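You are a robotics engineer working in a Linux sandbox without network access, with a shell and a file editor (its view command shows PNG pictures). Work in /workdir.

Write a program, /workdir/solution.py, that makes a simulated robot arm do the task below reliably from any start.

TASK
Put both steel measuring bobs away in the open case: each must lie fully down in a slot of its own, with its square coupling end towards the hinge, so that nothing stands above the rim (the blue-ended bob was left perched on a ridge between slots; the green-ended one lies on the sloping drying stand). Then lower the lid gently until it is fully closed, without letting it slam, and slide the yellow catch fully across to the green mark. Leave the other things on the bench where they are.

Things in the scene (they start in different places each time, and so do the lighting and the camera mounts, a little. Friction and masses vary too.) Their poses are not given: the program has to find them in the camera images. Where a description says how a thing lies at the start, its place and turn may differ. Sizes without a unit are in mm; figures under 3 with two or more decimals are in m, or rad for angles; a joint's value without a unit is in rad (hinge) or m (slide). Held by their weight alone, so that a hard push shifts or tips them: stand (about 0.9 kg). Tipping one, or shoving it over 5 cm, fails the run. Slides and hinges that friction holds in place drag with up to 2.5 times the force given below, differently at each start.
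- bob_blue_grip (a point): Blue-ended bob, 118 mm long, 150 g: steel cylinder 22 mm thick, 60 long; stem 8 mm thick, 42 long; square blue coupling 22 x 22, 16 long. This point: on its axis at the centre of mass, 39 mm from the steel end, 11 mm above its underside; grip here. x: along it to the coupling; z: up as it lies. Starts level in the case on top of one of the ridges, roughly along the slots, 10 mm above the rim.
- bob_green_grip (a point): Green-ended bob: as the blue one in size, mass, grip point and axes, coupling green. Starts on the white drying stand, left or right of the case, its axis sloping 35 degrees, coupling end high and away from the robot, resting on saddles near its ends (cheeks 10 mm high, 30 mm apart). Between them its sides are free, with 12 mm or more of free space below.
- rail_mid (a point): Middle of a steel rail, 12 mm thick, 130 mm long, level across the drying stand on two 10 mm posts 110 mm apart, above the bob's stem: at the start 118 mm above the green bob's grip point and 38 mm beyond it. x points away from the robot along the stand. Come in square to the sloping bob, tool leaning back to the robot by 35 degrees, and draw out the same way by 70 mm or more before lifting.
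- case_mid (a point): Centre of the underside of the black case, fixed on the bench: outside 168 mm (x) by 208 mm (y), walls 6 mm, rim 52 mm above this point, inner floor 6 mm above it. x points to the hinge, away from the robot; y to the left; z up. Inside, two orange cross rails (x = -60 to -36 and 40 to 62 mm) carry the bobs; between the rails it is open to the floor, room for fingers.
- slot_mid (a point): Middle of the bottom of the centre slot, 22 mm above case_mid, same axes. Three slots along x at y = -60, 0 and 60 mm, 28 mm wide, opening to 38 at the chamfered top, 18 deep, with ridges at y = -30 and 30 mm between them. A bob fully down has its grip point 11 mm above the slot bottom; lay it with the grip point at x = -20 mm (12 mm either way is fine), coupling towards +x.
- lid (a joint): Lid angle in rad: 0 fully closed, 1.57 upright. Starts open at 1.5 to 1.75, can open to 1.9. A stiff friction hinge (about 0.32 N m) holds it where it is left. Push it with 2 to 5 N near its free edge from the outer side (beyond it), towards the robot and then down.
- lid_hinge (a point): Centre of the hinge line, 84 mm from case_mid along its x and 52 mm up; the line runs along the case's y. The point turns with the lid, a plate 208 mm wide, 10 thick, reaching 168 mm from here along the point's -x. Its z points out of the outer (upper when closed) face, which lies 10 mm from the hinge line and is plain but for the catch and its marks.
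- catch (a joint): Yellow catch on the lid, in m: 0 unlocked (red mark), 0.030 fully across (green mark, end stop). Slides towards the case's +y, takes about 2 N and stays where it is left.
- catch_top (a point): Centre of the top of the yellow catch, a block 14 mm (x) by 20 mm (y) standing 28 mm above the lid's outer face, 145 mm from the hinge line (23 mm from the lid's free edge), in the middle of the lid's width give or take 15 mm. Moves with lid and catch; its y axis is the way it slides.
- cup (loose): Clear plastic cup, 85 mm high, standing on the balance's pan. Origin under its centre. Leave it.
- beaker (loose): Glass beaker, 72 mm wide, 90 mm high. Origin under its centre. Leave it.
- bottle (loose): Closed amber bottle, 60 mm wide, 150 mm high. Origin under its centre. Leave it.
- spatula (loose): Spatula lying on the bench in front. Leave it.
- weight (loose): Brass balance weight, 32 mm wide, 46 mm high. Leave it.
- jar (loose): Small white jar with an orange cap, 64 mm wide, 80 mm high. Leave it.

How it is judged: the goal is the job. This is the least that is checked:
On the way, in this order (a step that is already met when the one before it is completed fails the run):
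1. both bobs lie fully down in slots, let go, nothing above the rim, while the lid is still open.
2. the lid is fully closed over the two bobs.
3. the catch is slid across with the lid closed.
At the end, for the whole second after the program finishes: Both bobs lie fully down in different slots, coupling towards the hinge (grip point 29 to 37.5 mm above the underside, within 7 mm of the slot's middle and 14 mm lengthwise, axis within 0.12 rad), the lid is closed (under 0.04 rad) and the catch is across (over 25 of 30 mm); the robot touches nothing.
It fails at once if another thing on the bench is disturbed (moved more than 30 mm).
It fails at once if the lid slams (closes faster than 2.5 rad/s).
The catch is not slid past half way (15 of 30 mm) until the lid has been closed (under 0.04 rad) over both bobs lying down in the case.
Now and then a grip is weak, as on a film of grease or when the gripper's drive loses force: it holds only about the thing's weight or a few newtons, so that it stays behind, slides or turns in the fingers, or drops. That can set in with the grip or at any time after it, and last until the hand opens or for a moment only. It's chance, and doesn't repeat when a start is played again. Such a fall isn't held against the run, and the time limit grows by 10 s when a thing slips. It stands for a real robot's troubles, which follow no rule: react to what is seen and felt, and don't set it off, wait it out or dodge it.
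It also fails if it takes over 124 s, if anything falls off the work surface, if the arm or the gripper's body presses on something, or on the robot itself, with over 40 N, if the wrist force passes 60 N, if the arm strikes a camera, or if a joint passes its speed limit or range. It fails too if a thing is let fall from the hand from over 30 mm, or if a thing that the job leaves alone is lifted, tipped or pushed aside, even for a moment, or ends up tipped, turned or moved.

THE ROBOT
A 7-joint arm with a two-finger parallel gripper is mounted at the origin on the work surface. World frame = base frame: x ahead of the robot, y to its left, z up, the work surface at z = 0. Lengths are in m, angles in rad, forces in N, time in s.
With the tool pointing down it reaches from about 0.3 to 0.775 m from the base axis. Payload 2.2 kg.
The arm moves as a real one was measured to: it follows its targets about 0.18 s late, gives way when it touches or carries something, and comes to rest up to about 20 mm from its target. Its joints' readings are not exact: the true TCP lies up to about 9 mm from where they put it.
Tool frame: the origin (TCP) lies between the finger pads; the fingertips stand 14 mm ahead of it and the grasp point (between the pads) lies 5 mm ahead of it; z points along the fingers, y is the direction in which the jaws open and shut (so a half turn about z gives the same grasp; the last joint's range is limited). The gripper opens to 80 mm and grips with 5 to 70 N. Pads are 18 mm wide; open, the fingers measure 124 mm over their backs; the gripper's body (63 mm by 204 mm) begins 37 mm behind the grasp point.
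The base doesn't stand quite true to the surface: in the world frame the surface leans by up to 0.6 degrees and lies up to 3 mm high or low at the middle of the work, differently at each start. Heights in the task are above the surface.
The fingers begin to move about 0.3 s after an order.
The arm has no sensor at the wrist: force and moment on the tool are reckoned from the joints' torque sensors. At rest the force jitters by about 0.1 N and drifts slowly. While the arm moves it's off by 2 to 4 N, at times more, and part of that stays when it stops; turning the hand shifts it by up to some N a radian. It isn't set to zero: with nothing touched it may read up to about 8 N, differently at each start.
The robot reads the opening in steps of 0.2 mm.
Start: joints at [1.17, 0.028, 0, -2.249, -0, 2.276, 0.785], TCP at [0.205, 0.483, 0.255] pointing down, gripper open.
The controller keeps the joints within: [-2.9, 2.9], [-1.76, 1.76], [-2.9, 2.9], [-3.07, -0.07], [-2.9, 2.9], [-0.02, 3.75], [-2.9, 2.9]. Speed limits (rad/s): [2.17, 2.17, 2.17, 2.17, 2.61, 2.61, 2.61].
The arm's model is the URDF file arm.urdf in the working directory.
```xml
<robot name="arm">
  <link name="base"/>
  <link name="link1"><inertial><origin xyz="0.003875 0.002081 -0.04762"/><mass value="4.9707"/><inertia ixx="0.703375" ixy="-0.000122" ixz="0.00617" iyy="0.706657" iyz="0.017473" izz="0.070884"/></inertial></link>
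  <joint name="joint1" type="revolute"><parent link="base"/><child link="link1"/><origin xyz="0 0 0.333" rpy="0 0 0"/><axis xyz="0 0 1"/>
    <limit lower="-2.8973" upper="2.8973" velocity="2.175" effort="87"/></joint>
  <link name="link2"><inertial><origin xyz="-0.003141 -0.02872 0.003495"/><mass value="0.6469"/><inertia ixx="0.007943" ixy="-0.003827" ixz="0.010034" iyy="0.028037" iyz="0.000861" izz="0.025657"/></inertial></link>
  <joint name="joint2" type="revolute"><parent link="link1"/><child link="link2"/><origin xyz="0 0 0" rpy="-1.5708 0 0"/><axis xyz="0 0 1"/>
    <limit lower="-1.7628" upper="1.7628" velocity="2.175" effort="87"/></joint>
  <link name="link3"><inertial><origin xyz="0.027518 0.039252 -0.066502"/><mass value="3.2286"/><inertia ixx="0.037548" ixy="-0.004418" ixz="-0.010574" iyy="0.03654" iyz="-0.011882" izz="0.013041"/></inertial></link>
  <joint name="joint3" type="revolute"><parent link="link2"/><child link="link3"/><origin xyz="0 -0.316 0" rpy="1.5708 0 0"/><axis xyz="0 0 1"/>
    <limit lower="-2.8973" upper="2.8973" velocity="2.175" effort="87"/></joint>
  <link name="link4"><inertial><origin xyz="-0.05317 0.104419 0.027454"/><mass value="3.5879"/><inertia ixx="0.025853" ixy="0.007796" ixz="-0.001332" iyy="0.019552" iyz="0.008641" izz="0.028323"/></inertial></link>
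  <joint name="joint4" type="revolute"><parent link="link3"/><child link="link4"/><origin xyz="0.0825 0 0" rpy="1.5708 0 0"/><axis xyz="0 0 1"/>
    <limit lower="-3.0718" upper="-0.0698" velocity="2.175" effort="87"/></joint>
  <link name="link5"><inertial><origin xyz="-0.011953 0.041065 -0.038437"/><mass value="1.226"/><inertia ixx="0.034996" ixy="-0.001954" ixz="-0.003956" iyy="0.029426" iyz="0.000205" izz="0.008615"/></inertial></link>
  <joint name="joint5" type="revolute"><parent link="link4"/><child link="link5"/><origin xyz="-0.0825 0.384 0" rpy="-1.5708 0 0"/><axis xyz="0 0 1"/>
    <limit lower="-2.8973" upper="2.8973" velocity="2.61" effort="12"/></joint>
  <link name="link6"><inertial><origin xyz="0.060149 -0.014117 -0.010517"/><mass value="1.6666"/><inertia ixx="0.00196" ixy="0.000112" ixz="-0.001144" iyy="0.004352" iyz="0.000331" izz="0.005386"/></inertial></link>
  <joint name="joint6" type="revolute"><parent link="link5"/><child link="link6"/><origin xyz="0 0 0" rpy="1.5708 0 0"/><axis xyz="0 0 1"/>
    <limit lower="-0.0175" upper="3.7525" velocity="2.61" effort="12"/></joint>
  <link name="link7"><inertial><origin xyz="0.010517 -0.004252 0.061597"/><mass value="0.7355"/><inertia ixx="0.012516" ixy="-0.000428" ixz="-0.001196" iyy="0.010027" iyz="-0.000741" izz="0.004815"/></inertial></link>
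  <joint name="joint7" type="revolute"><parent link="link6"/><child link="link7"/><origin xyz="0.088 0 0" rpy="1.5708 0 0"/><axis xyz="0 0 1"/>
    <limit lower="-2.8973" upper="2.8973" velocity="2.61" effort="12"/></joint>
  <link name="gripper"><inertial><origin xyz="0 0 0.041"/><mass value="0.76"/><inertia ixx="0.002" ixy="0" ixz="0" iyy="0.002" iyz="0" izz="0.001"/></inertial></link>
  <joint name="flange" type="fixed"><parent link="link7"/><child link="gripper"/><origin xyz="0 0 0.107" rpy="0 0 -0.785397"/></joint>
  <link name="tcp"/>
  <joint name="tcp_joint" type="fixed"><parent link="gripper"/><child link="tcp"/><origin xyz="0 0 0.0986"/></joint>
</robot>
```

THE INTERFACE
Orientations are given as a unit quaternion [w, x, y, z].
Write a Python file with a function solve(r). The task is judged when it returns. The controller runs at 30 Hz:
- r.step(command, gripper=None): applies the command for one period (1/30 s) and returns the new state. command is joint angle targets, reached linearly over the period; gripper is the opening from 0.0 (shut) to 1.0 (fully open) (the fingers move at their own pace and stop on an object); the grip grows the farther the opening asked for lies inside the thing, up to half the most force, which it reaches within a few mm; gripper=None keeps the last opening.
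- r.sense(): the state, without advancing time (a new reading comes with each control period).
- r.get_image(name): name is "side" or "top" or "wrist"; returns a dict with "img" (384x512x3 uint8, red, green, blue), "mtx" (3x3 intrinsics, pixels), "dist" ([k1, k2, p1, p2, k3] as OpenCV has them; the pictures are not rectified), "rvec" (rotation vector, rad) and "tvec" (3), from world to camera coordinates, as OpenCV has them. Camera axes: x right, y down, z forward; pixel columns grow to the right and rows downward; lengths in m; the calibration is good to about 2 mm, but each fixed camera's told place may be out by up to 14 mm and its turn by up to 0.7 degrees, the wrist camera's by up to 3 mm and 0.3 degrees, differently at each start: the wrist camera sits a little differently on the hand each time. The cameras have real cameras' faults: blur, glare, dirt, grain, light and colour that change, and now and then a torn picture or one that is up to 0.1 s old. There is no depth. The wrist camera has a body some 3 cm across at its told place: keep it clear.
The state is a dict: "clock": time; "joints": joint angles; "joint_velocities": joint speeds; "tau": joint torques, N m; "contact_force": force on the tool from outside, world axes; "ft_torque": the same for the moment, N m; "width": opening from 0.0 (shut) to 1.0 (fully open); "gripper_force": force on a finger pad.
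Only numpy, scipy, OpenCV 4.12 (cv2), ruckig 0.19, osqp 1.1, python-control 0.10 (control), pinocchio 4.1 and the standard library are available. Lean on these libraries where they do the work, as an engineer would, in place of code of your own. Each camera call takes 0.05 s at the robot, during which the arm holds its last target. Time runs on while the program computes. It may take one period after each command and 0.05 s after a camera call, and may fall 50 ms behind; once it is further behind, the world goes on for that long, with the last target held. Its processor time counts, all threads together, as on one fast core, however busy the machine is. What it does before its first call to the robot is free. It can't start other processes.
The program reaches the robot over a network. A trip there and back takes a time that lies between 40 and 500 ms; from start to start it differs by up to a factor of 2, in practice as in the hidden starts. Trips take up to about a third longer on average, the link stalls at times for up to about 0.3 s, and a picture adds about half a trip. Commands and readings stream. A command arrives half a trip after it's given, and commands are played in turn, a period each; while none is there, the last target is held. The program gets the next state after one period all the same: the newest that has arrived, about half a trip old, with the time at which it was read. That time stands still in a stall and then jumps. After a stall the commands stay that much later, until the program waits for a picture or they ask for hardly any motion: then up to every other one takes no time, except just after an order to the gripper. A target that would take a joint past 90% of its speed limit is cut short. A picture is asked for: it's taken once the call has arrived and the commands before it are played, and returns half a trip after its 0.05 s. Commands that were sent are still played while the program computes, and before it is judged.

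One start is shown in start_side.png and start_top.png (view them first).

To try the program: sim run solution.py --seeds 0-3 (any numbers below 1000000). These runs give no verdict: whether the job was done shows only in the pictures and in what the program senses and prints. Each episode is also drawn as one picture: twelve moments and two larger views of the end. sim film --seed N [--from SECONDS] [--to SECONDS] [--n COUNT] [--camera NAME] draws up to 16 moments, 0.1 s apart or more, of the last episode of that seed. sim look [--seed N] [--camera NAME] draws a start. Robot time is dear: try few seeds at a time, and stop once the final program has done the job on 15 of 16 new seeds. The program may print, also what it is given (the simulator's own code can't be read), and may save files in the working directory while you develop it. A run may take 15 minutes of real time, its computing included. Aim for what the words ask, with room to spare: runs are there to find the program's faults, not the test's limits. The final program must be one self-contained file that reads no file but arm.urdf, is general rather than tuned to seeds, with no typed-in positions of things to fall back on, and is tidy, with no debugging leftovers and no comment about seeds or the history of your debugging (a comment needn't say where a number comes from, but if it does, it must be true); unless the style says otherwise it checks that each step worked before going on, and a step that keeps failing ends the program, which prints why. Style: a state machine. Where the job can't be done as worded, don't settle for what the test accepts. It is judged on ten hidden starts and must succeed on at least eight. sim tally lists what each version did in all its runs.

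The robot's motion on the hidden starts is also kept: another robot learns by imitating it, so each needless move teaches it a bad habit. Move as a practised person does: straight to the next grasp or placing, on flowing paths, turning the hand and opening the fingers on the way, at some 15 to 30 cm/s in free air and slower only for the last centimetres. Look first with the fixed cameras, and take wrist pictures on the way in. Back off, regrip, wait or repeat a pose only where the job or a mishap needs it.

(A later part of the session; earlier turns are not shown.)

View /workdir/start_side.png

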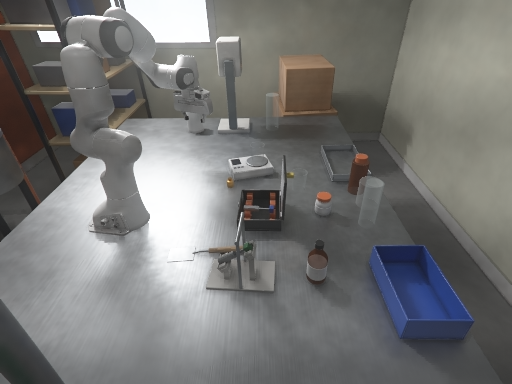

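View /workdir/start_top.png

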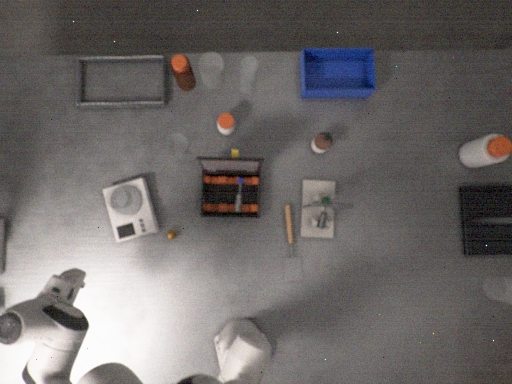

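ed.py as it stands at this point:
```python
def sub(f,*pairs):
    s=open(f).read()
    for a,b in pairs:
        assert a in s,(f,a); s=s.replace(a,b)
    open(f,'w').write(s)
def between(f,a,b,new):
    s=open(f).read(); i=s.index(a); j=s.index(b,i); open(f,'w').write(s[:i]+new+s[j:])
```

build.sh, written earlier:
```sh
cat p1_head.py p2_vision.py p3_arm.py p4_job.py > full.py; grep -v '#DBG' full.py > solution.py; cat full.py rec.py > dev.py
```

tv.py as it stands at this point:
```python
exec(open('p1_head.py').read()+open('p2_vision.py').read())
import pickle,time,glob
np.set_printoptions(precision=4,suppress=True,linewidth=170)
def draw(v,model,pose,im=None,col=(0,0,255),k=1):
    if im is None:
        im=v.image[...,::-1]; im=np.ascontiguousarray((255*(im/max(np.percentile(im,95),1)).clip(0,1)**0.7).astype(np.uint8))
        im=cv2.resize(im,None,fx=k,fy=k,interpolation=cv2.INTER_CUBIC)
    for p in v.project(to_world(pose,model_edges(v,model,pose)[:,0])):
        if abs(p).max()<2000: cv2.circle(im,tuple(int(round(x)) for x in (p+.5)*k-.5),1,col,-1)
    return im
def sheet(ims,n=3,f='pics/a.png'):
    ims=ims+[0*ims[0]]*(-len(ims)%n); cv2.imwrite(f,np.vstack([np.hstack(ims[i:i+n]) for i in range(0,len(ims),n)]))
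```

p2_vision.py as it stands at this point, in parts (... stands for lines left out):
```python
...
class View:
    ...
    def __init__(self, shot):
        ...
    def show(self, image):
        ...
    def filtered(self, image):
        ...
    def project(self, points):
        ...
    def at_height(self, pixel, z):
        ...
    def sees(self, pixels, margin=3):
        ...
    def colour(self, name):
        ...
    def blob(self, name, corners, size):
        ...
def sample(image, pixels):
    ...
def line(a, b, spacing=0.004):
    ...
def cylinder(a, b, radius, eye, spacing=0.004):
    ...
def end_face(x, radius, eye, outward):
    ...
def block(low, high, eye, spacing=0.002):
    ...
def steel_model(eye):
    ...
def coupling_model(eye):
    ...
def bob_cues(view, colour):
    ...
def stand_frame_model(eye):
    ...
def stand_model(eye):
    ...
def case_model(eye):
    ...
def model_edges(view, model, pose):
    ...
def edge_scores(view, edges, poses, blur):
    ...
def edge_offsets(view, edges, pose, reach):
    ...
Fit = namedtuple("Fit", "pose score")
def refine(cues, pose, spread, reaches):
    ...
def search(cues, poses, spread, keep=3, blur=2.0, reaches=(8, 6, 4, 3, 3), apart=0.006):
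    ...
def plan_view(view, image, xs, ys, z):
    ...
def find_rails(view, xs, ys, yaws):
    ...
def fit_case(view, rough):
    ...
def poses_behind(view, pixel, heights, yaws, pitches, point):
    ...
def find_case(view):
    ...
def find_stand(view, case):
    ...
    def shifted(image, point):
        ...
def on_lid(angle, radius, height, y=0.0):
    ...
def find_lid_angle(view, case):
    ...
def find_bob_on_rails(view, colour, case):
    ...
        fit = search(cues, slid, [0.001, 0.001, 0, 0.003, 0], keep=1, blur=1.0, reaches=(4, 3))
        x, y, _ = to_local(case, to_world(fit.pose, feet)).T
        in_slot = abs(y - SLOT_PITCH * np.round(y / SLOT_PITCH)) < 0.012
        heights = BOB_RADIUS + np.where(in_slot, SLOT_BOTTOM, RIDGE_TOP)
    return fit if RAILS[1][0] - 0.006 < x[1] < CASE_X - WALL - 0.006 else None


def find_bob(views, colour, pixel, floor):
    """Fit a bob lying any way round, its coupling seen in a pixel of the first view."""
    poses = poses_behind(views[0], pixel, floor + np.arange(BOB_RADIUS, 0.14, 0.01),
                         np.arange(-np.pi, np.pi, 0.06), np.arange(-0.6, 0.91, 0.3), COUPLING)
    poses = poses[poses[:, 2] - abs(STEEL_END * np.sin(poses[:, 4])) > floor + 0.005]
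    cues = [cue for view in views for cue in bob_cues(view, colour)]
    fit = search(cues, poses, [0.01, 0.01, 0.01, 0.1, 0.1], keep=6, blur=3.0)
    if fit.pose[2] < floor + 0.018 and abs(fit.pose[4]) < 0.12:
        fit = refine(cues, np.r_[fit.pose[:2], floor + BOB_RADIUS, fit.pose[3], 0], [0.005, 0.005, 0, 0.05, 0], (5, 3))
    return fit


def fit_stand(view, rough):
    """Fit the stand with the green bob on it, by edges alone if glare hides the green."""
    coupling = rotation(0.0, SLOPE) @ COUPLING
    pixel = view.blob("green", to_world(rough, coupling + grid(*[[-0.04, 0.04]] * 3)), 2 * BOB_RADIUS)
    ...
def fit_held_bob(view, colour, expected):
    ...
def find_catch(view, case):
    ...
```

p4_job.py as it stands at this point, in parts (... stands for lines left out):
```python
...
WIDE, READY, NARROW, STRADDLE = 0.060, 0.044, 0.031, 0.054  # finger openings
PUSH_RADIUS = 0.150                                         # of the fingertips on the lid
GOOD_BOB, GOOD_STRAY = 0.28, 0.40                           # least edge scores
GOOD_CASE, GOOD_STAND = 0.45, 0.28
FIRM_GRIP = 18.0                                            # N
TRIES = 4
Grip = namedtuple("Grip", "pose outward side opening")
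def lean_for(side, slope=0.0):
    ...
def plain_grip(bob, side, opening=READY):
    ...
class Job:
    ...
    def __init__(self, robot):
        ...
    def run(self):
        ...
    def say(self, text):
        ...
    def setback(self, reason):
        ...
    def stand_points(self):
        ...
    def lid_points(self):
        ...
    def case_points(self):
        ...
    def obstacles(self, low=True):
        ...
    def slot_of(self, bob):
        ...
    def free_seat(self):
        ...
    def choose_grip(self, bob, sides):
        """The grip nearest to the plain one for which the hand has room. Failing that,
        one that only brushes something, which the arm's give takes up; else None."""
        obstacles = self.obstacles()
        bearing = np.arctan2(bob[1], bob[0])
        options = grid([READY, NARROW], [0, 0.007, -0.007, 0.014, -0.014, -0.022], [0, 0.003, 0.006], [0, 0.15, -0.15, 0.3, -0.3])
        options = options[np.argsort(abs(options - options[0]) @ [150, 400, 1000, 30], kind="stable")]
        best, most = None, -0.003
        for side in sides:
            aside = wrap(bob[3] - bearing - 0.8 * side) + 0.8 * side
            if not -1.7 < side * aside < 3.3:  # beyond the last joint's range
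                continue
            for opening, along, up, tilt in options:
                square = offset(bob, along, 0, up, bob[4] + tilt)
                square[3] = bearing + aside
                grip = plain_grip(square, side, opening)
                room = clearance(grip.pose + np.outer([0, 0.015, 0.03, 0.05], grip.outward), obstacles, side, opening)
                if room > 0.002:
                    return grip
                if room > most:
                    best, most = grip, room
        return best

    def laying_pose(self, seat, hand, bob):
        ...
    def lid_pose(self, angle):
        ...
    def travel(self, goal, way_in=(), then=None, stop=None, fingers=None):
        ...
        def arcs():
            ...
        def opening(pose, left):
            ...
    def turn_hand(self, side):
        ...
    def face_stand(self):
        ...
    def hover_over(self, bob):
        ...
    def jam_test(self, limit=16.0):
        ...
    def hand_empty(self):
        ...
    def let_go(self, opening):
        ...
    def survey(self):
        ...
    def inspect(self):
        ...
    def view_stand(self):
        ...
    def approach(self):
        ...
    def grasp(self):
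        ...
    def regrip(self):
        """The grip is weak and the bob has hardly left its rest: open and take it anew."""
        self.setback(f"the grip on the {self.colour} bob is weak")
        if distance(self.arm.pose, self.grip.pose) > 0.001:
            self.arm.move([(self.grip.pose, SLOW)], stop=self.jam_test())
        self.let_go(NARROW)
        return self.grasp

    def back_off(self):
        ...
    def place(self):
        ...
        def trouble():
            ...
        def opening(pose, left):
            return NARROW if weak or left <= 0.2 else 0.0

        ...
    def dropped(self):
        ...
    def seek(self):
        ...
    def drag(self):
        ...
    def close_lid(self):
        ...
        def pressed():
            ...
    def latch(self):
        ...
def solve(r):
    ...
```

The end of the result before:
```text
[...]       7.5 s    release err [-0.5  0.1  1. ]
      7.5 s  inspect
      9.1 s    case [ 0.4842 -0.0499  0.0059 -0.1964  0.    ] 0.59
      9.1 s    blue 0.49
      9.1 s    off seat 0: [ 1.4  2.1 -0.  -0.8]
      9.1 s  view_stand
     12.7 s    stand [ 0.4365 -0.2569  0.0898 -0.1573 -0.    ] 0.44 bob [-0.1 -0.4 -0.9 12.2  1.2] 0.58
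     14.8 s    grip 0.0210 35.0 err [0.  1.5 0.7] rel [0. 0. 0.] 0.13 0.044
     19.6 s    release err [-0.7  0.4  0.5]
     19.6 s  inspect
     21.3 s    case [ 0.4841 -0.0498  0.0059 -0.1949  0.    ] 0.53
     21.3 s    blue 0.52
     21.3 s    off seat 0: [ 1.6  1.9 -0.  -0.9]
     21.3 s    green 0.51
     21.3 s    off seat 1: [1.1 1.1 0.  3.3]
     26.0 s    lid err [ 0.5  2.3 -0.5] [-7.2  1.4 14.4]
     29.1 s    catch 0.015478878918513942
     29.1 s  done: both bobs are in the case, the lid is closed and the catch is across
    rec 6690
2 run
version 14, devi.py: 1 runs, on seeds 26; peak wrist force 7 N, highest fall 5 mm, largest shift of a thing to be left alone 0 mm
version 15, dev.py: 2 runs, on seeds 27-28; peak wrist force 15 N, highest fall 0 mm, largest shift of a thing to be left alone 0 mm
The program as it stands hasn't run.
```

```bash
cd /workdir && sim film --seed 26 --from 15.2 --to 18.5 --n 12 --camera wrist; cat show.py; OMP_NUM_THREADS=1 python3 - <<'E'
from show import *
d=load('19366')
A.face(1)
for l in d['L'][::2]:
    s=l[1]
    if 15.2<s['clock']<17.6: print('%.2f g %.2f w %.1f f %.1f'%(s['clock'],l[2],s['width']*80,s['gripper_force']),np.round(s['contact_force'],1),l[4].round(3),A.pose_of(s['joints']).round(3))
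sheet([i['im']['img'][...,::-1] for i in d['I'][3:9]],3)
E
```

```text
picture: /workdir/pics/part_0_26.png
from full import *
import pickle,sys,time,glob
np.set_printoptions(precision=4,suppress=True,linewidth=170)
exec('def draw'+open('tv.py').read().split('def draw')[1])
def load(nm): return pickle.load(open(f'd/r{nm}.pkl','rb'))
class Fk:
    def sense(s): return dict(contact_force=np.zeros(3),joints=np.array([1.17,0.028,0,-2.249,0,2.276,0.785]))
A=Arm(Fk())
def side_of(I):
    v=View(I['im']); A.face(FAR); h=A.pose_of(I['st']['joints']); return FAR if np.cos(h[3])>0 else NEAR
if __name__=='__main__':
  ims=[]
  for nm in sys.argv[1:]:
    for I in load(nm)['I'][1:]:
        v=View(I['im']); A.face(side_of(I)); h=A.pose_of(I['st']['joints'])
        if I['state']=='inspect':
            c=fit_case(v,I['case']); im=draw(v,case_model,c.pose)
            for col in ('blue','green'):
                b=find_bob_on_rails(v,col,c.pose)
                if b: draw(v,lambda e:np.concatenate([steel_model(e),coupling_model(e)]),b.pose,im,(0,255,0))
        elif I['state']=='view_stand': im=draw(v,stand_model,fit_stand(v,I['stand']).pose)
        elif I['state']=='carry': im=draw(v,lambda e:np.concatenate([steel_model(e),coupling_model(e)]),h-[0,0,0,0,STAND_LEAN*(A.side==FAR)])
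        else: im=draw(v,case_model,I['case'])
        ims.append(im)
  sheet(ims)
15.26 g 0.00 w 33.9 f 0.0 [ 1.4 -1.4 -1.5] [ 0.555 -0.39   0.088 -0.271  0.741] [ 0.555 -0.388  0.088 -0.267  0.741]
15.32 g 0.00 w 27.6 f 0.0 [ 1.4 -1.6 -1.4] [ 0.555 -0.39   0.088 -0.271  0.741] [ 0.555 -0.388  0.088 -0.267  0.741]
15.40 g 0.00 w 21.2 f 35.0 [ 1.2 -1.  -1.4] [ 0.555 -0.39   0.088 -0.271  0.741] [ 0.555 -0.388  0.088 -0.267  0.741]
15.46 g 0.00 w 21.0 f 35.0 [ 1.3 -1.2 -1.1] [ 0.555 -0.39   0.088 -0.271  0.741] [ 0.555 -0.388  0.088 -0.267  0.741]
15.51 g 0.00 w 21.0 f 35.0 [ 1.  -1.4 -1.2] [ 0.555 -0.389  0.088 -0.271  0.741] [ 0.555 -0.388  0.088 -0.267  0.741]
15.57 g 0.00 w 21.0 f 35.0 [ 1.  -1.5 -1.2] [ 0.554 -0.389  0.089 -0.271  0.741] [ 0.555 -0.388  0.088 -0.267  0.741]
15.64 g 0.00 w 21.0 f 10.0 [ 1.  -1.2 -1.3] [ 0.553 -0.389  0.091 -0.271  0.741] [ 0.555 -0.388  0.088 -0.267  0.741]
15.72 g 0.39 w 21.0 f 35.0 [ 1.  -1.3 -1.3] [ 0.551 -0.388  0.094 -0.271  0.741] [ 0.555 -0.388  0.088 -0.267  0.741]
15.79 g 0.39 w 21.0 f 35.0 [ 1.  -1.3 -1.3] [ 0.549 -0.388  0.097 -0.271  0.741] [ 0.555 -0.388  0.088 -0.267  0.741]
15.83 g 0.39 w 21.0 f 35.0 [ 1.2 -1.1 -1.4] [ 0.548 -0.388  0.098 -0.271  0.741] [ 0.555 -0.388  0.088 -0.267  0.741]
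15.91 g 0.39 w 21.0 f 35.0 [ 2.3 -2.  -4.2] [ 0.548 -0.388  0.098 -0.271  0.741] [ 0.555 -0.388  0.088 -0.268  0.742]
15.99 g 0.39 w 21.0 f 35.0 [ 3.  -0.4 -4.7] [ 0.549 -0.388  0.098 -0.271  0.741] [ 0.553 -0.388  0.091 -0.267  0.742]
16.06 g 0.39 w 21.0 f 35.0 [ 3.1 -1.4 -4.5] [ 0.549 -0.388  0.097 -0.271  0.741] [ 0.551 -0.388  0.094 -0.267  0.742]
16.12 g 0.39 w 21.0 f 35.0 [ 2.6 -1.6 -3.7] [ 0.55  -0.388  0.095 -0.271  0.741] [ 0.548 -0.388  0.098 -0.268  0.742]
16.20 g 0.39 w 21.0 f 35.0 [ 2.5 -1.7 -3.2] [ 0.552 -0.389  0.093 -0.271  0.741] [ 0.546 -0.388  0.1   -0.269  0.744]
16.23 g 0.39 w 22.4 f 0.0 [ 2.9 -1.4 -2. ] [ 0.553 -0.389  0.091 -0.271  0.741] [ 0.546 -0.388  0.101 -0.27   0.744]
16.33 g 0.39 w 29.1 f 0.0 [ 3.  -1.3 -2.1] [ 0.554 -0.389  0.089 -0.271  0.741] [ 0.547 -0.388  0.101 -0.269  0.744]
16.40 g 0.39 w 30.5 f 0.0 [ 3.1 -0.8 -1.6] [ 0.555 -0.389  0.088 -0.271  0.741] [ 0.547 -0.388  0.1   -0.268  0.744]
16.47 g 0.39 w 30.8 f 0.0 [ 1.6 -0.6 -0.6] [ 0.555 -0.39   0.088 -0.271  0.741] [ 0.549 -0.388  0.099 -0.268  0.745]
16.53 g 0.39 w 31.0 f 0.0 [ 0.9 -1.5 -0.5] [ 0.555 -0.39   0.088 -0.271  0.741] [ 0.551 -0.388  0.096 -0.269  0.745]
16.59 g 0.00 w 31.0 f 0.0 [ 0.8 -1.2  0.6] [ 0.555 -0.39   0.088 -0.271  0.741] [ 0.553 -0.388  0.094 -0.268  0.745]
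16.62 g 0.00 w 31.0 f 0.0 [ 1.5 -0.8  0. ] [ 0.555 -0.39   0.088 -0.271  0.741] [ 0.554 -0.388  0.093 -0.268  0.745]
16.68 g 0.00 w 31.0 f 0.0 [ 1.  -0.2 -0.7] [ 0.555 -0.39   0.088 -0.271  0.741] [ 0.555 -0.388  0.091 -0.268  0.744]
16.80 g 0.00 w 31.0 f 0.0 [ 0.6 -0.8 -0.5] [ 0.555 -0.39   0.088 -0.271  0.741] [ 0.555 -0.388  0.09  -0.268  0.744]
16.86 g 0.00 w 31.0 f 0.0 [ 0.5 -0.7 -0.3] [ 0.555 -0.39   0.088 -0.271  0.741] [ 0.555 -0.388  0.09  -0.268  0.744]
16.93 g 0.00 w 31.0 f 0.0 [ 0.7 -1.2 -0.4] [ 0.555 -0.39   0.088 -0.271  0.741] [ 0.555 -0.389  0.09  -0.268  0.744]
16.98 g 0.00 w 31.0 f 0.0 [ 0.5 -1.2 -0.2] [ 0.555 -0.39   0.088 -0.271  0.741] [ 0.555 -0.389  0.09  -0.268  0.744]
17.06 g 0.00 w 31.0 f 0.0 [ 1.6 -1.5  0.6] [ 0.555 -0.39   0.088 -0.271  0.741] [ 0.555 -0.389  0.09  -0.268  0.743]
17.11 g 0.00 w 31.0 f 0.0 [ 1.4 -1.7  0.2] [ 0.555 -0.39   0.088 -0.271  0.741] [ 0.555 -0.388  0.089 -0.268  0.743]
17.18 g 0.00 w 27.6 f 0.0 [ 1.6 -1.8  0.3] [ 0.555 -0.39   0.088 -0.271  0.741] [ 0.555 -0.388  0.089 -0.268  0.742]
17.25 g 0.00 w 21.0 f 0.0 [ 1.2 -1.6 -0.3] [ 0.555 -0.39   0.088 -0.271  0.741] [ 0.555 -0.388  0.088 -0.268  0.741]
17.32 g 0.00 w 14.7 f 0.0 [ 1.5 -1.7 -0.8] [ 0.555 -0.39   0.088 -0.271  0.741] [ 0.555 -0.388  0.088 -0.268  0.74 ]
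17.38 g 0.55 w 8.9 f 0.0 [ 1.6 -1.7 -0.6] [ 0.555 -0.39   0.088 -0.271  0.741] [ 0.555 -0.388  0.088 -0.268  0.74 ]
17.45 g 0.55 w 2.3 f 0.0 [ 1.5 -1.6 -0.8] [ 0.555 -0.39   0.088 -0.271  0.741] [ 0.555 -0.388  0.088 -0.268  0.74 ]
17.52 g 0.55 w 0.6 f 0.0 [ 1.7 -1.5 -0.9] [ 0.555 -0.39   0.088 -0.271  0.741] [ 0.555 -0.388  0.088 -0.268  0.741]
17.59 g 0.55 w 0.4 f 0.0 [ 1.8 -1.5 -1.1] [ 0.555 -0.39   0.088 -0.271  0.741] [ 0.555 -0.388  0.088 -0.268  0.741]
```

View /workdir/pics/part_0_26.png

View /workdir/pics/a.png

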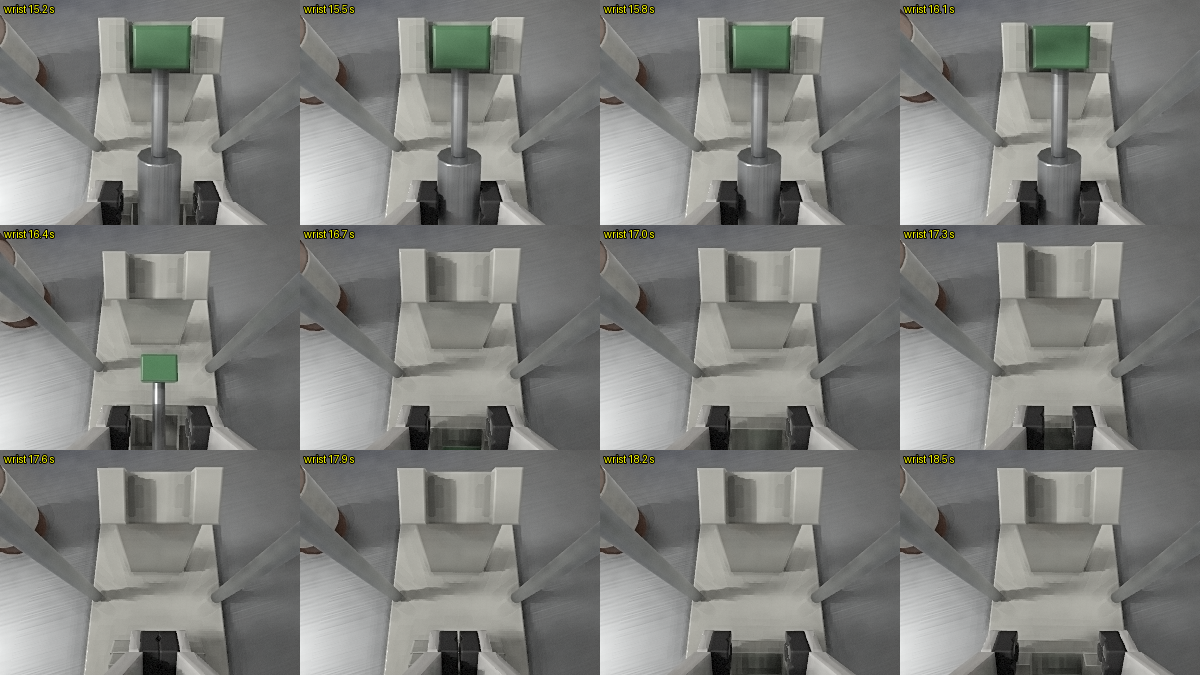

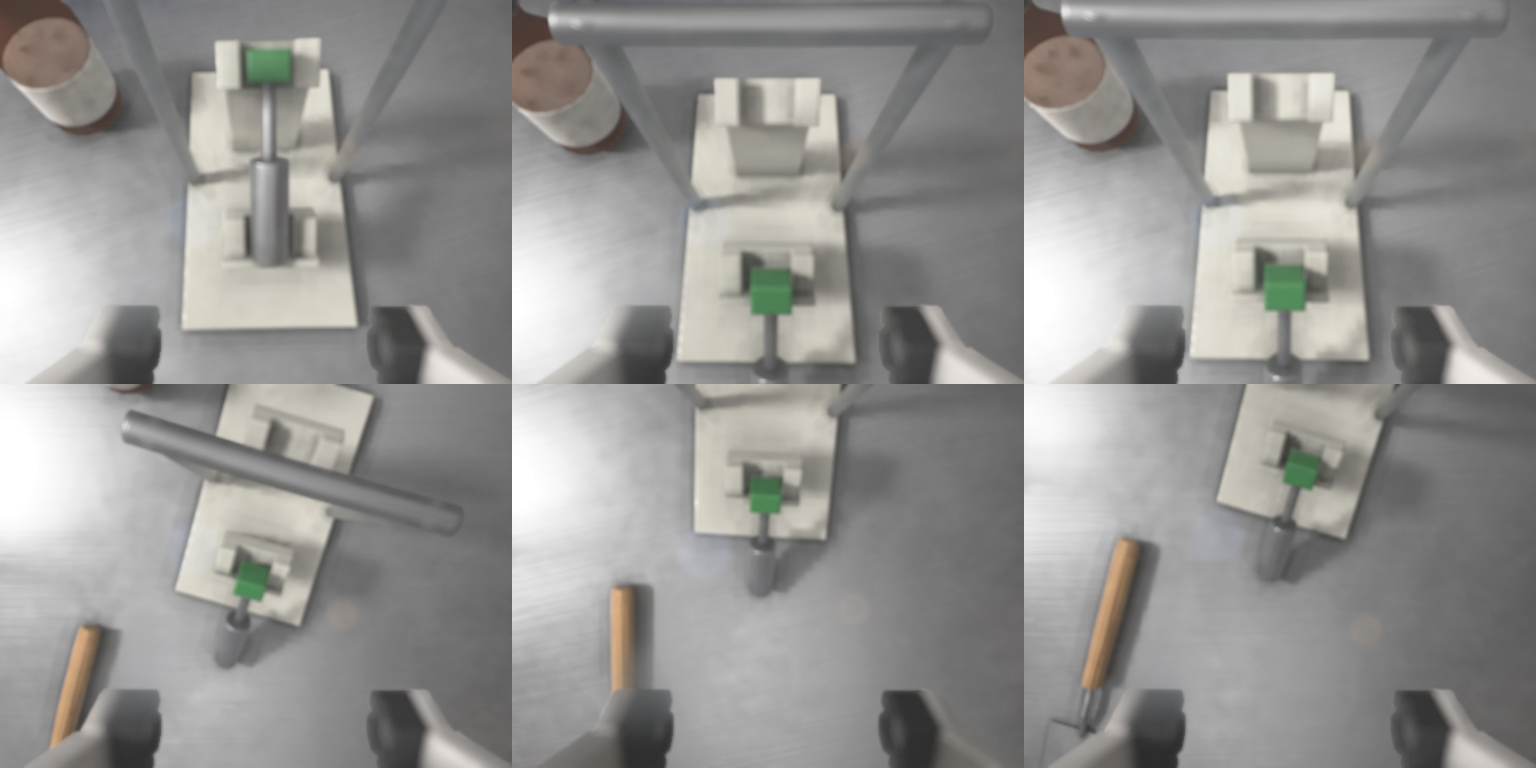

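```bash
cd /workdir && cat > sb.py <<'E'
from show import *
import os
ims=[]
for f in sorted(glob.glob('d/r*.pkl'),key=os.path.getmtime):
    d=pickle.load(open(f,'rb')); S=[i for i in d['I'] if i['state']=='seek' and i['name']=='wrist']
    for a,b in zip(S[::2],S[1::2]):
        V=[View(a['im']),View(b['im'])]; fl=a['case'][2]; col=a['colour']
        px=V[0].blob(col,grid([0.2, 0.78], [-0.6, 0.6], [fl, fl + 0.1]),0.022)
        if px is None: continue
        t=time.process_time(); r=find_bob(V[:1],col,px,fl); t1=time.process_time(); q=find_bob(V,col,px,fl); t2=time.process_time()
        parts=[edge_scores(v,model_edges(v,m,q.pose),q.pose[None],1.0)[0] for w in V for v,m in bob_cues(w,col)]
        print(f,col,'base',(V[1].centre-V[0].centre).round(2),r.pose.round(3),'%.2f'%r.score,q.pose.round(3),'%.2f'%q.score,np.round(parts,2),'%.2f %.2f s'%(t1-t,t2-t1))
        for v in V:
            im=draw(v,lambda e:np.concatenate([steel_model(e),coupling_model(e)]),q.pose); k=im.shape[1]/512
            u,w=np.clip(v.project(offset(q.pose,0.02)[:3]),110,[402,274]); ims.append(cv2.resize(im[int((w-110)*k):int((w+110)*k),int((u-110)*k):int((u+110)*k)],(300,300)))
sheet(ims,6)
E
OMP_NUM_THREADS=1 python3 sb.py; sed -n '/def draw/,$p' tv.py
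```

View /workdir/pics/a.png

```text
d/r28789.pkl green base [ 0.01 -0.06 -0.13] [ 0.33  -0.091  0.016 -0.249 -0.   ] 0.73 [ 0.328 -0.096  0.016 -0.155  0.   ] 0.65 [0.75 0.61 0.67 0.57] 0.20 0.35 s
d/r5113.pkl green base [-0.17  0.11 -0.15] [0.446 0.126 0.02  0.1   0.   ] 0.49 [ 0.446  0.132  0.02   0.011 -0.   ] 0.48 [0.48 0.29 0.62 0.51] 0.17 0.33 s
d/r14629.pkl green base [ 0.05  0.14 -0.12] [ 0.488  0.209  0.021 -0.211  0.   ] 0.40 [ 0.489  0.204  0.036 -0.078 -0.334] 0.31 [0.39 0.32 0.23 0.28] 0.17 0.32 s
d/r14629.pkl green base [-0.06  0.   -0.14] [ 0.488  0.202  0.021 -0.069  0.   ] 0.54 [ 0.488  0.203  0.021 -0.065 -0.   ] 0.53 [0.38 0.57 0.66 0.51] 0.17 0.34 s
d/r14629.pkl green base [-0.08  0.03 -0.13] [ 0.49   0.226  0.021 -0.069  0.   ] 0.69 [ 0.491  0.228  0.021 -0.07  -0.   ] 0.61 [0.57 0.62 0.63 0.6 ] 0.17 0.33 s
d/r7679.pkl green base [ 0.02  0.03 -0.11] [ 0.373  0.152  0.021  0.468 -0.   ] 0.57 [0.376 0.154 0.021 0.467 0.   ] 0.30 [0.56 0.3  0.14 0.18] 0.16 0.32 s
d/r7679.pkl green base [-0.01  0.01 -0.11] [0.369 0.148 0.021 0.561 0.   ] 0.61 [0.369 0.147 0.021 0.558 0.   ] 0.54 [0.61 0.55 0.61 0.4 ] 0.16 0.33 s
d/r7679.pkl green base [ 0.04  0.06 -0.11] [0.537 0.116 0.032 0.018 0.017] 0.59 [ 0.54   0.115  0.038 -0.041  0.413] 0.56 [0.56 0.66 0.46 0.54] 0.17 0.33 s
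d/r19247.pkl blue base [-0.04 -0.11 -0.04] [ 0.55  -0.165  0.032  0.753  0.002] 0.67 [ 0.55  -0.164  0.033  0.809  0.277] 0.57 [0.53 0.7  0.43 0.61] 0.17 0.33 s
d/r19366.pkl green base [-0.04  0.   -0.  ] [ 0.476 -0.373  0.138 -0.224 -0.663] 0.41 [ 0.473 -0.369  0.122 -0.295 -0.635] 0.43 [ 0.81 -0.01  0.83  0.09] 0.18 0.34 s
d/r19366.pkl green base [ 0.04 -0.02 -0.04] [ 0.472 -0.367  0.095 -0.346 -0.539] 0.53 [ 0.473 -0.367  0.112 -0.315 -0.605] 0.45 [0.59 0.27 0.81 0.15] 0.17 0.32 s
d/r19366.pkl green base [ 0.04 -0.02 -0.04] [ 0.472 -0.367  0.095 -0.349 -0.535] 0.53 [ 0.472 -0.367  0.112 -0.311 -0.6  ] 0.45 [0.6  0.26 0.8  0.14] 0.16 0.33 s
def draw(v,model,pose,im=None,col=(0,0,255),k=1):
    if im is None:
        im=v.image[...,::-1]; im=np.ascontiguousarray((255*(im/max(np.percentile(im,95),1)).clip(0,1)**0.7).astype(np.uint8))
        im=cv2.resize(im,None,fx=k,fy=k,interpolation=cv2.INTER_CUBIC)
    for p in v.project(to_world(pose,model_edges(v,model,pose)[:,0])):
        if abs(p).max()<2000: cv2.circle(im,tuple(int(round(x)) for x in (p+.5)*k-.5),1,col,-1)
    return im
def sheet(ims,n=3,f='pics/a.png'):
    ims=ims+[0*ims[0]]*(-len(ims)%n); cv2.imwrite(f,np.vstack([np.hstack(ims[i:i+n]) for i in range(0,len(ims),n)]))
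```

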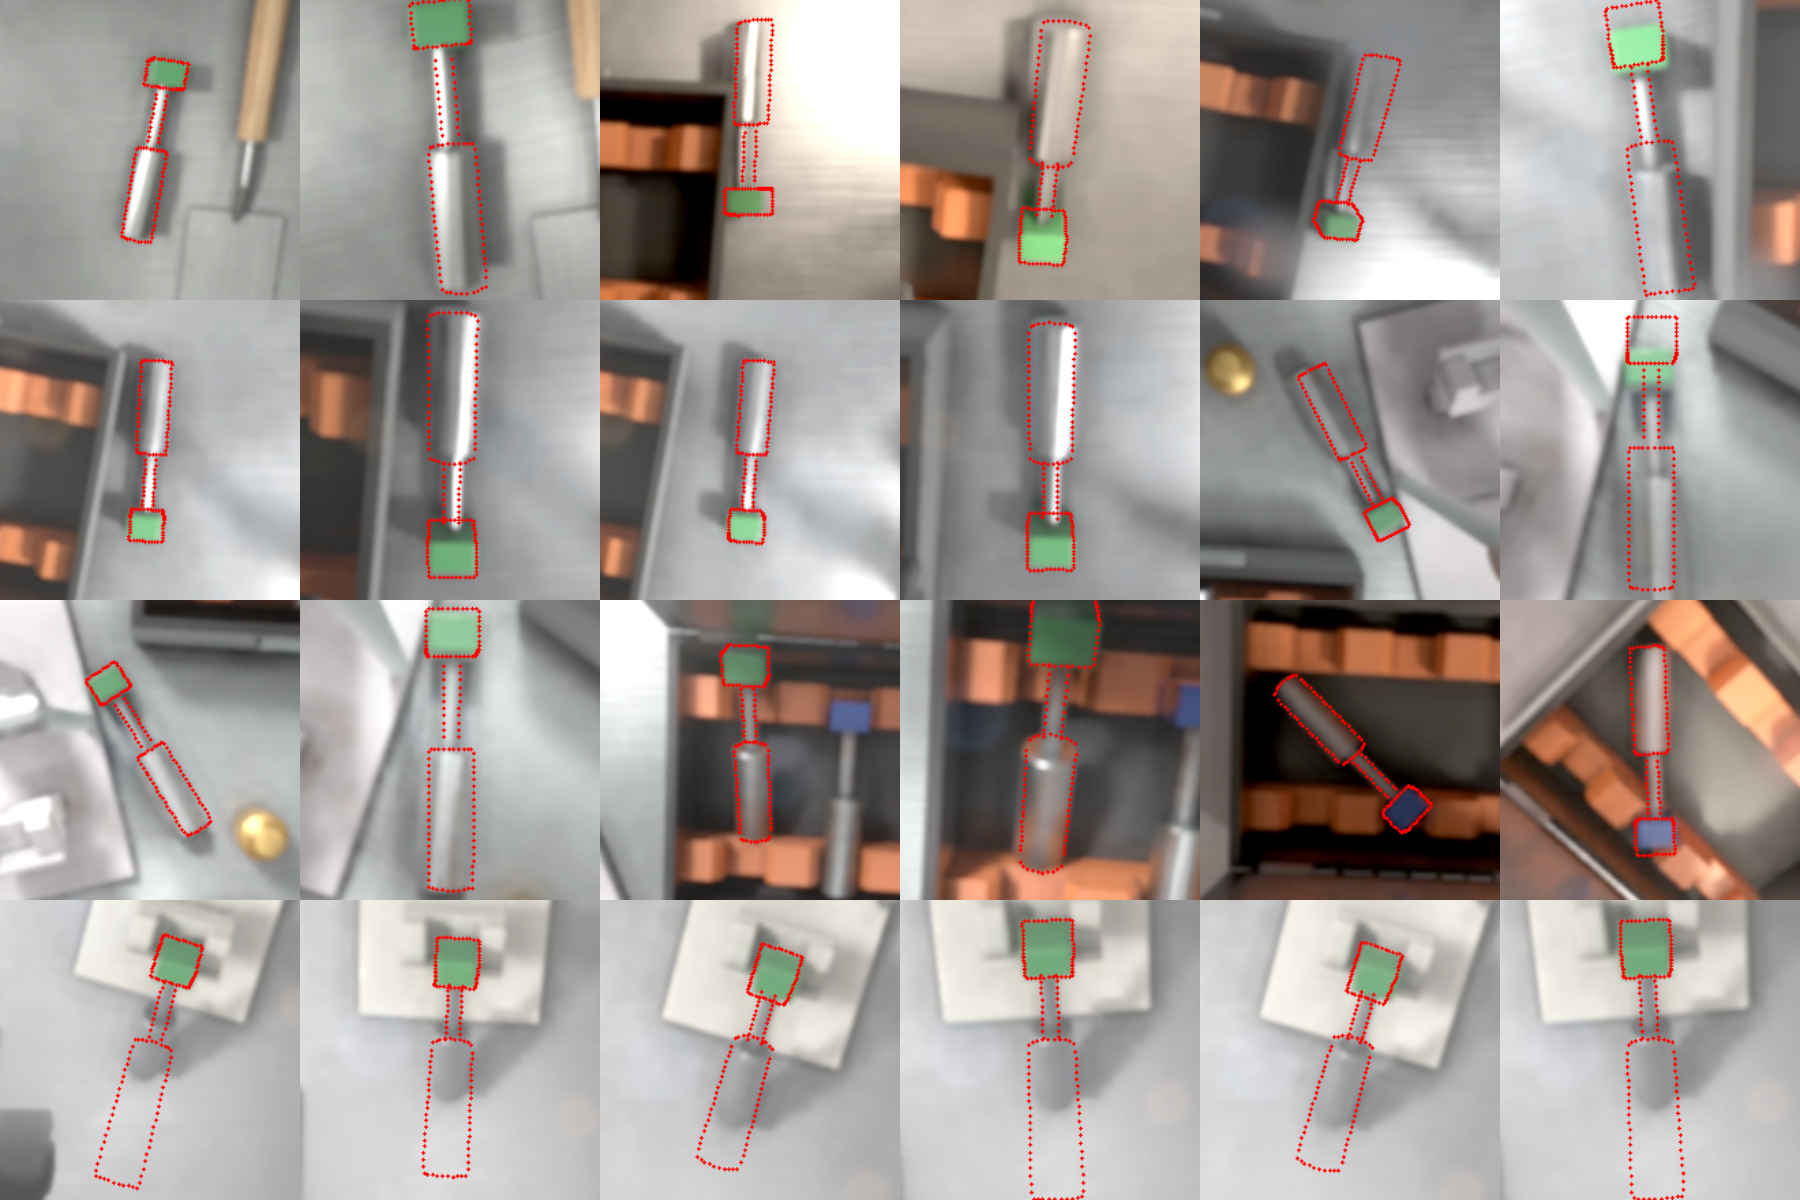

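```bash
cd /workdir && python3 - <<'E'
from ed import *
between('p2_vision.py','def find_bob(views','    if fit.pose[2] < floor + 0.018','''def find_bob(views, colour, pixel, floor):
    """Fit a bob lying any way round, its coupling seen in a pixel of the first view.
    Its heavy end lies on the bench or on something low."""
    cues, fits = [cue for view in views for cue in bob_cues(view, colour)], []
    for pitch in np.arange(-0.5, 1.01, 0.25):
        poses = poses_behind(views[0], pixel, floor + np.arange(BOB_RADIUS, 0.14, 0.008),
                             np.arange(-np.pi, np.pi, 0.06), [pitch], COUPLING)
        heavy_end = poses[:, 2] + STEEL_END * np.sin(pitch) - floor
        fits.append(search(cues, poses[(heavy_end > 0.003) & (heavy_end < 0.075)], [0.01, 0.01, 0.01, 0.1, 0.1], keep=2, blur=3.0))
    fit = max(fits, key=lambda fit: fit.score)
''')
sub('p4_job.py',
('return NARROW if weak or left <= 0.2 else 0.0','return 0.0 if left > 0.2 else NARROW'),
('''open and take it anew."""
        self.setback(f"the grip on the {self.colour} bob is weak")
        if distance(self.arm.pose, self.grip.pose) > 0.001:
            self.arm.move([(self.grip.pose, SLOW)], stop=self.jam_test())
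''','''lay it back and take it anew."""
        self.setback(f"the grip on the {self.colour} bob is weak")
        arm = self.arm
        if distance(arm.pose, self.grip.pose) > 0.001:
            arm.move([(self.grip.pose, SLOW)], stop=self.jam_test(),
                     fingers=lambda pose, left: arm.opening if left > 0.1 and not self.hand_empty() else NARROW)
'''),
('''        obstacles = self.obstacles()
        bearing =''','''        around = grid(*[np.arange(-0.11, 0.12, 0.022)] * 2, [0])
        bench = around[np.linalg.norm(around, axis=1) > 0.05] + [bob[0], bob[1], self.case[2] + 0.008]
        obstacles = np.vstack([self.obstacles(), bench])
        bearing ='''))
E
sh build.sh; grep -n "def find_bob(" -A18 full.py; OMP_NUM_THREADS=1 python3 sb.py; cat off.py
```

View /workdir/pics/a.png

```text
488:def find_bob(views, colour, pixel, floor):
489-    """Fit a bob lying any way round, its coupling seen in a pixel of the first view.
490-    Its heavy end lies on the bench or on something low."""
491-    cues, fits = [cue for view in views for cue in bob_cues(view, colour)], []
492-    for pitch in np.arange(-0.5, 1.01, 0.25):
493-        poses = poses_behind(views[0], pixel, floor + np.arange(BOB_RADIUS, 0.14, 0.008),
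494-                             np.arange(-np.pi, np.pi, 0.06), [pitch], COUPLING)
495-        heavy_end = poses[:, 2] + STEEL_END * np.sin(pitch) - floor
496-        fits.append(search(cues, poses[(heavy_end > 0.003) & (heavy_end < 0.075)], [0.01, 0.01, 0.01, 0.1, 0.1], keep=2, blur=3.0))
497-    fit = max(fits, key=lambda fit: fit.score)
498-    if fit.pose[2] < floor + 0.018 and abs(fit.pose[4]) < 0.12:
499-        fit = refine(cues, np.r_[fit.pose[:2], floor + BOB_RADIUS, fit.pose[3], 0], [0.005, 0.005, 0, 0.05, 0], (5, 3))
500-    return fit
501-
502-
503-def fit_stand(view, rough):
504-    """Fit the stand with the green bob on it, by edges alone if glare hides the green."""
505-    coupling = rotation(0.0, SLOPE) @ COUPLING
506-    pixel = view.blob("green", to_world(rough, coupling + grid(*[[-0.04, 0.04]] * 3)), 2 * BOB_RADIUS)
d/r28789.pkl green base [ 0.01 -0.06 -0.13] [ 0.33  -0.091  0.016 -0.249 -0.   ] 0.73 [ 0.329 -0.096  0.016 -0.154  0.128] 0.69 [0.77 0.54 0.85 0.59] 0.27 0.52 s
d/r5113.pkl green base [-0.17  0.11 -0.15] [0.446 0.126 0.02  0.1   0.   ] 0.49 [ 0.446  0.129  0.02   0.051 -0.   ] 0.49 [0.5  0.34 0.55 0.55] 0.28 0.38 s
d/r14629.pkl green base [ 0.05  0.14 -0.12] [ 0.488  0.209  0.021 -0.211  0.   ] 0.40 [ 0.488  0.204  0.033 -0.075 -0.289] 0.31 [0.41 0.35 0.22 0.28] 0.17 0.31 s
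d/r14629.pkl green base [-0.06  0.   -0.14] [ 0.488  0.209  0.02  -0.162  0.25 ] 0.63 [ 0.488  0.203  0.021 -0.065 -0.   ] 0.53 [0.38 0.57 0.66 0.51] 0.17 0.33 s
d/r14629.pkl green base [-0.08  0.03 -0.13] [ 0.491  0.227  0.017 -0.081  0.197] 0.74 [ 0.491  0.228  0.021 -0.07  -0.   ] 0.61 [0.57 0.62 0.63 0.6 ] 0.17 0.33 s
d/r7679.pkl green base [ 0.02  0.03 -0.11] [0.377 0.145 0.02  0.581 0.254] 0.63 [ 0.369  0.166  0.021  0.264 -0.   ] 0.36 [0.72 0.29 0.25 0.19] 0.16 0.32 s
d/r7679.pkl green base [-0.01  0.01 -0.11] [0.369 0.148 0.021 0.561 0.   ] 0.61 [0.368 0.147 0.022 0.568 0.18 ] 0.59 [0.69 0.55 0.73 0.4 ] 0.16 0.33 s
d/r7679.pkl green base [ 0.04  0.06 -0.11] [ 0.539  0.118  0.025 -0.043  0.236] 0.69 [ 0.541  0.115  0.039 -0.043  0.426] 0.55 [0.55 0.66 0.46 0.54] 0.17 0.33 s
d/r19247.pkl blue base [-0.04 -0.11 -0.04] [ 0.551 -0.165  0.028  0.755  0.018] 0.67 [ 0.55  -0.164  0.034  0.807  0.266] 0.57 [0.54 0.71 0.42 0.61] 0.17 0.33 s
d/r19366.pkl green base [-0.04  0.   -0.  ] [ 0.474 -0.372  0.037 -0.257  0.647] 0.64 [ 0.474 -0.371  0.036 -0.261  0.64 ] 0.64 [0.85 0.41 0.82 0.48] 0.19 0.33 s
d/r19366.pkl green base [ 0.04 -0.02 -0.04] [ 0.472 -0.371  0.032 -0.267  0.588] 0.66 [ 0.473 -0.369  0.032 -0.268  0.607] 0.60 [0.7  0.38 0.82 0.49] 0.17 0.33 s
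d/r19366.pkl green base [ 0.04 -0.02 -0.04] [ 0.472 -0.371  0.033 -0.264  0.586] 0.67 [ 0.473 -0.369  0.033 -0.276  0.607] 0.59 [0.78 0.4  0.71 0.49] 0.18 0.32 s
from solution import *
import time, solution,sys
np.set_printoptions(precision=2,suppress=True,linewidth=190)
class Fake:
    def __init__(s): s.q=np.array([1.17,0.028,0,-2.249,0,2.276,0.785]); s.Q=[]; s.g=1; s.n=0
    def sense(s): return dict(clock=len(s.Q)/30,joints=s.q,contact_force=np.array([0,0,9.*(getattr(s,'lid',0) and s.j.arm.pose[2]<.07)]),width=max(s.g,.275),gripper_force=30*(s.g<.27))
    def step(s,q,g): s.q=s.j.arm.joints; s.Q.append((q,s.q,s.j.arm.pose)); s.g=g; return s.sense()
solution.fit_stand=lambda v,s:Fit(s,1); solution.bob_cues=lambda *a:0; solution.refine=lambda *a:Fit(a[1],1); solution.find_catch=lambda *a:0.015
def one(case,stand,lid):
    f=Fake(); j=Job(f); f.j=j; j.say=lambda t:0; j.case,j.stand,j.lid_angle=case,stand,lid
    j.face_stand(); look=offset(j.case,-0.016,0,0.175,lean_for(j.arm.side)); j.arm.look=lambda:0; err=''
    def pick(): j.approach(); j.grasp(); j.place(); j.travel(look)
    try:
        j.travel(look); j.colour='blue'; j.bob=offset(j.case,-.02,.03,.051); j.grip=j.choose_grip(j.bob,[j.arm.side]); j.look_again=j.inspect; pick(); j.slots={'blue':0}
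        j.view_stand(); pick(); f.lid=1; j.close_lid(); j.latch()
    except Failure as e: err=str(e)
    if not f.Q: return 0,0,1,np.zeros((1,7)),err
    C,Q,P=map(np.array,zip(*f.Q)); sp=(abs(np.diff(C,axis=0))*30/(Arm.TOP_SPEED/.6)).max()
    cl=clearance(P[::2],j.stand_points()[:36],j.arm.side,READY)
    return len(Q)/30,sp,cl,Q,err
def lay(N,near):
  rng=np.random.default_rng(0); o=[(np.array([.549,.147,0,-.186,0]),np.array([.3266,-.298,.0835,-.285,0]),1.64)]
  while len(o)<N:
    cy=rng.uniform(-.16,.16); side=rng.choice([-1,1]); sy=side*rng.uniform(.21,.44); sx=rng.uniform(.31,.6)
    if abs(sy-cy)<.24 or not (.41<np.hypot(sx,sy)<.48 if near else .48<np.hypot(sx,sy)<.7): continue
    o.append((np.array([rng.uniform(.44,.62),cy,0,rng.uniform(-.25,.25),0]),np.array([sx,sy,.087,rng.uniform(-.45,.45),0]),rng.uniform(1.5,1.78)))
  return o
def w(a): return one(*a)
if __name__=='__main__':
  from multiprocessing import Pool
  for near in (1,0):
    Ls=lay(200,near); R=Pool(4).map(w,Ls); T=np.array([r[0] for r in R if not r[4]])
    for a,r in zip(Ls,R):
        if r[4] or r[0]>26.5 or r[1]>.85: print(a[0][[0,1,3]],a[1][[0,1,3]],'%.1f %.2f'%r[:2],r[3].min(0),r[3].max(0),r[4])
    print('near',near,'fail',sum(bool(r[4]) for r in R),T.mean(),T.max(),'clear',min(r[2] for r in R))
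```

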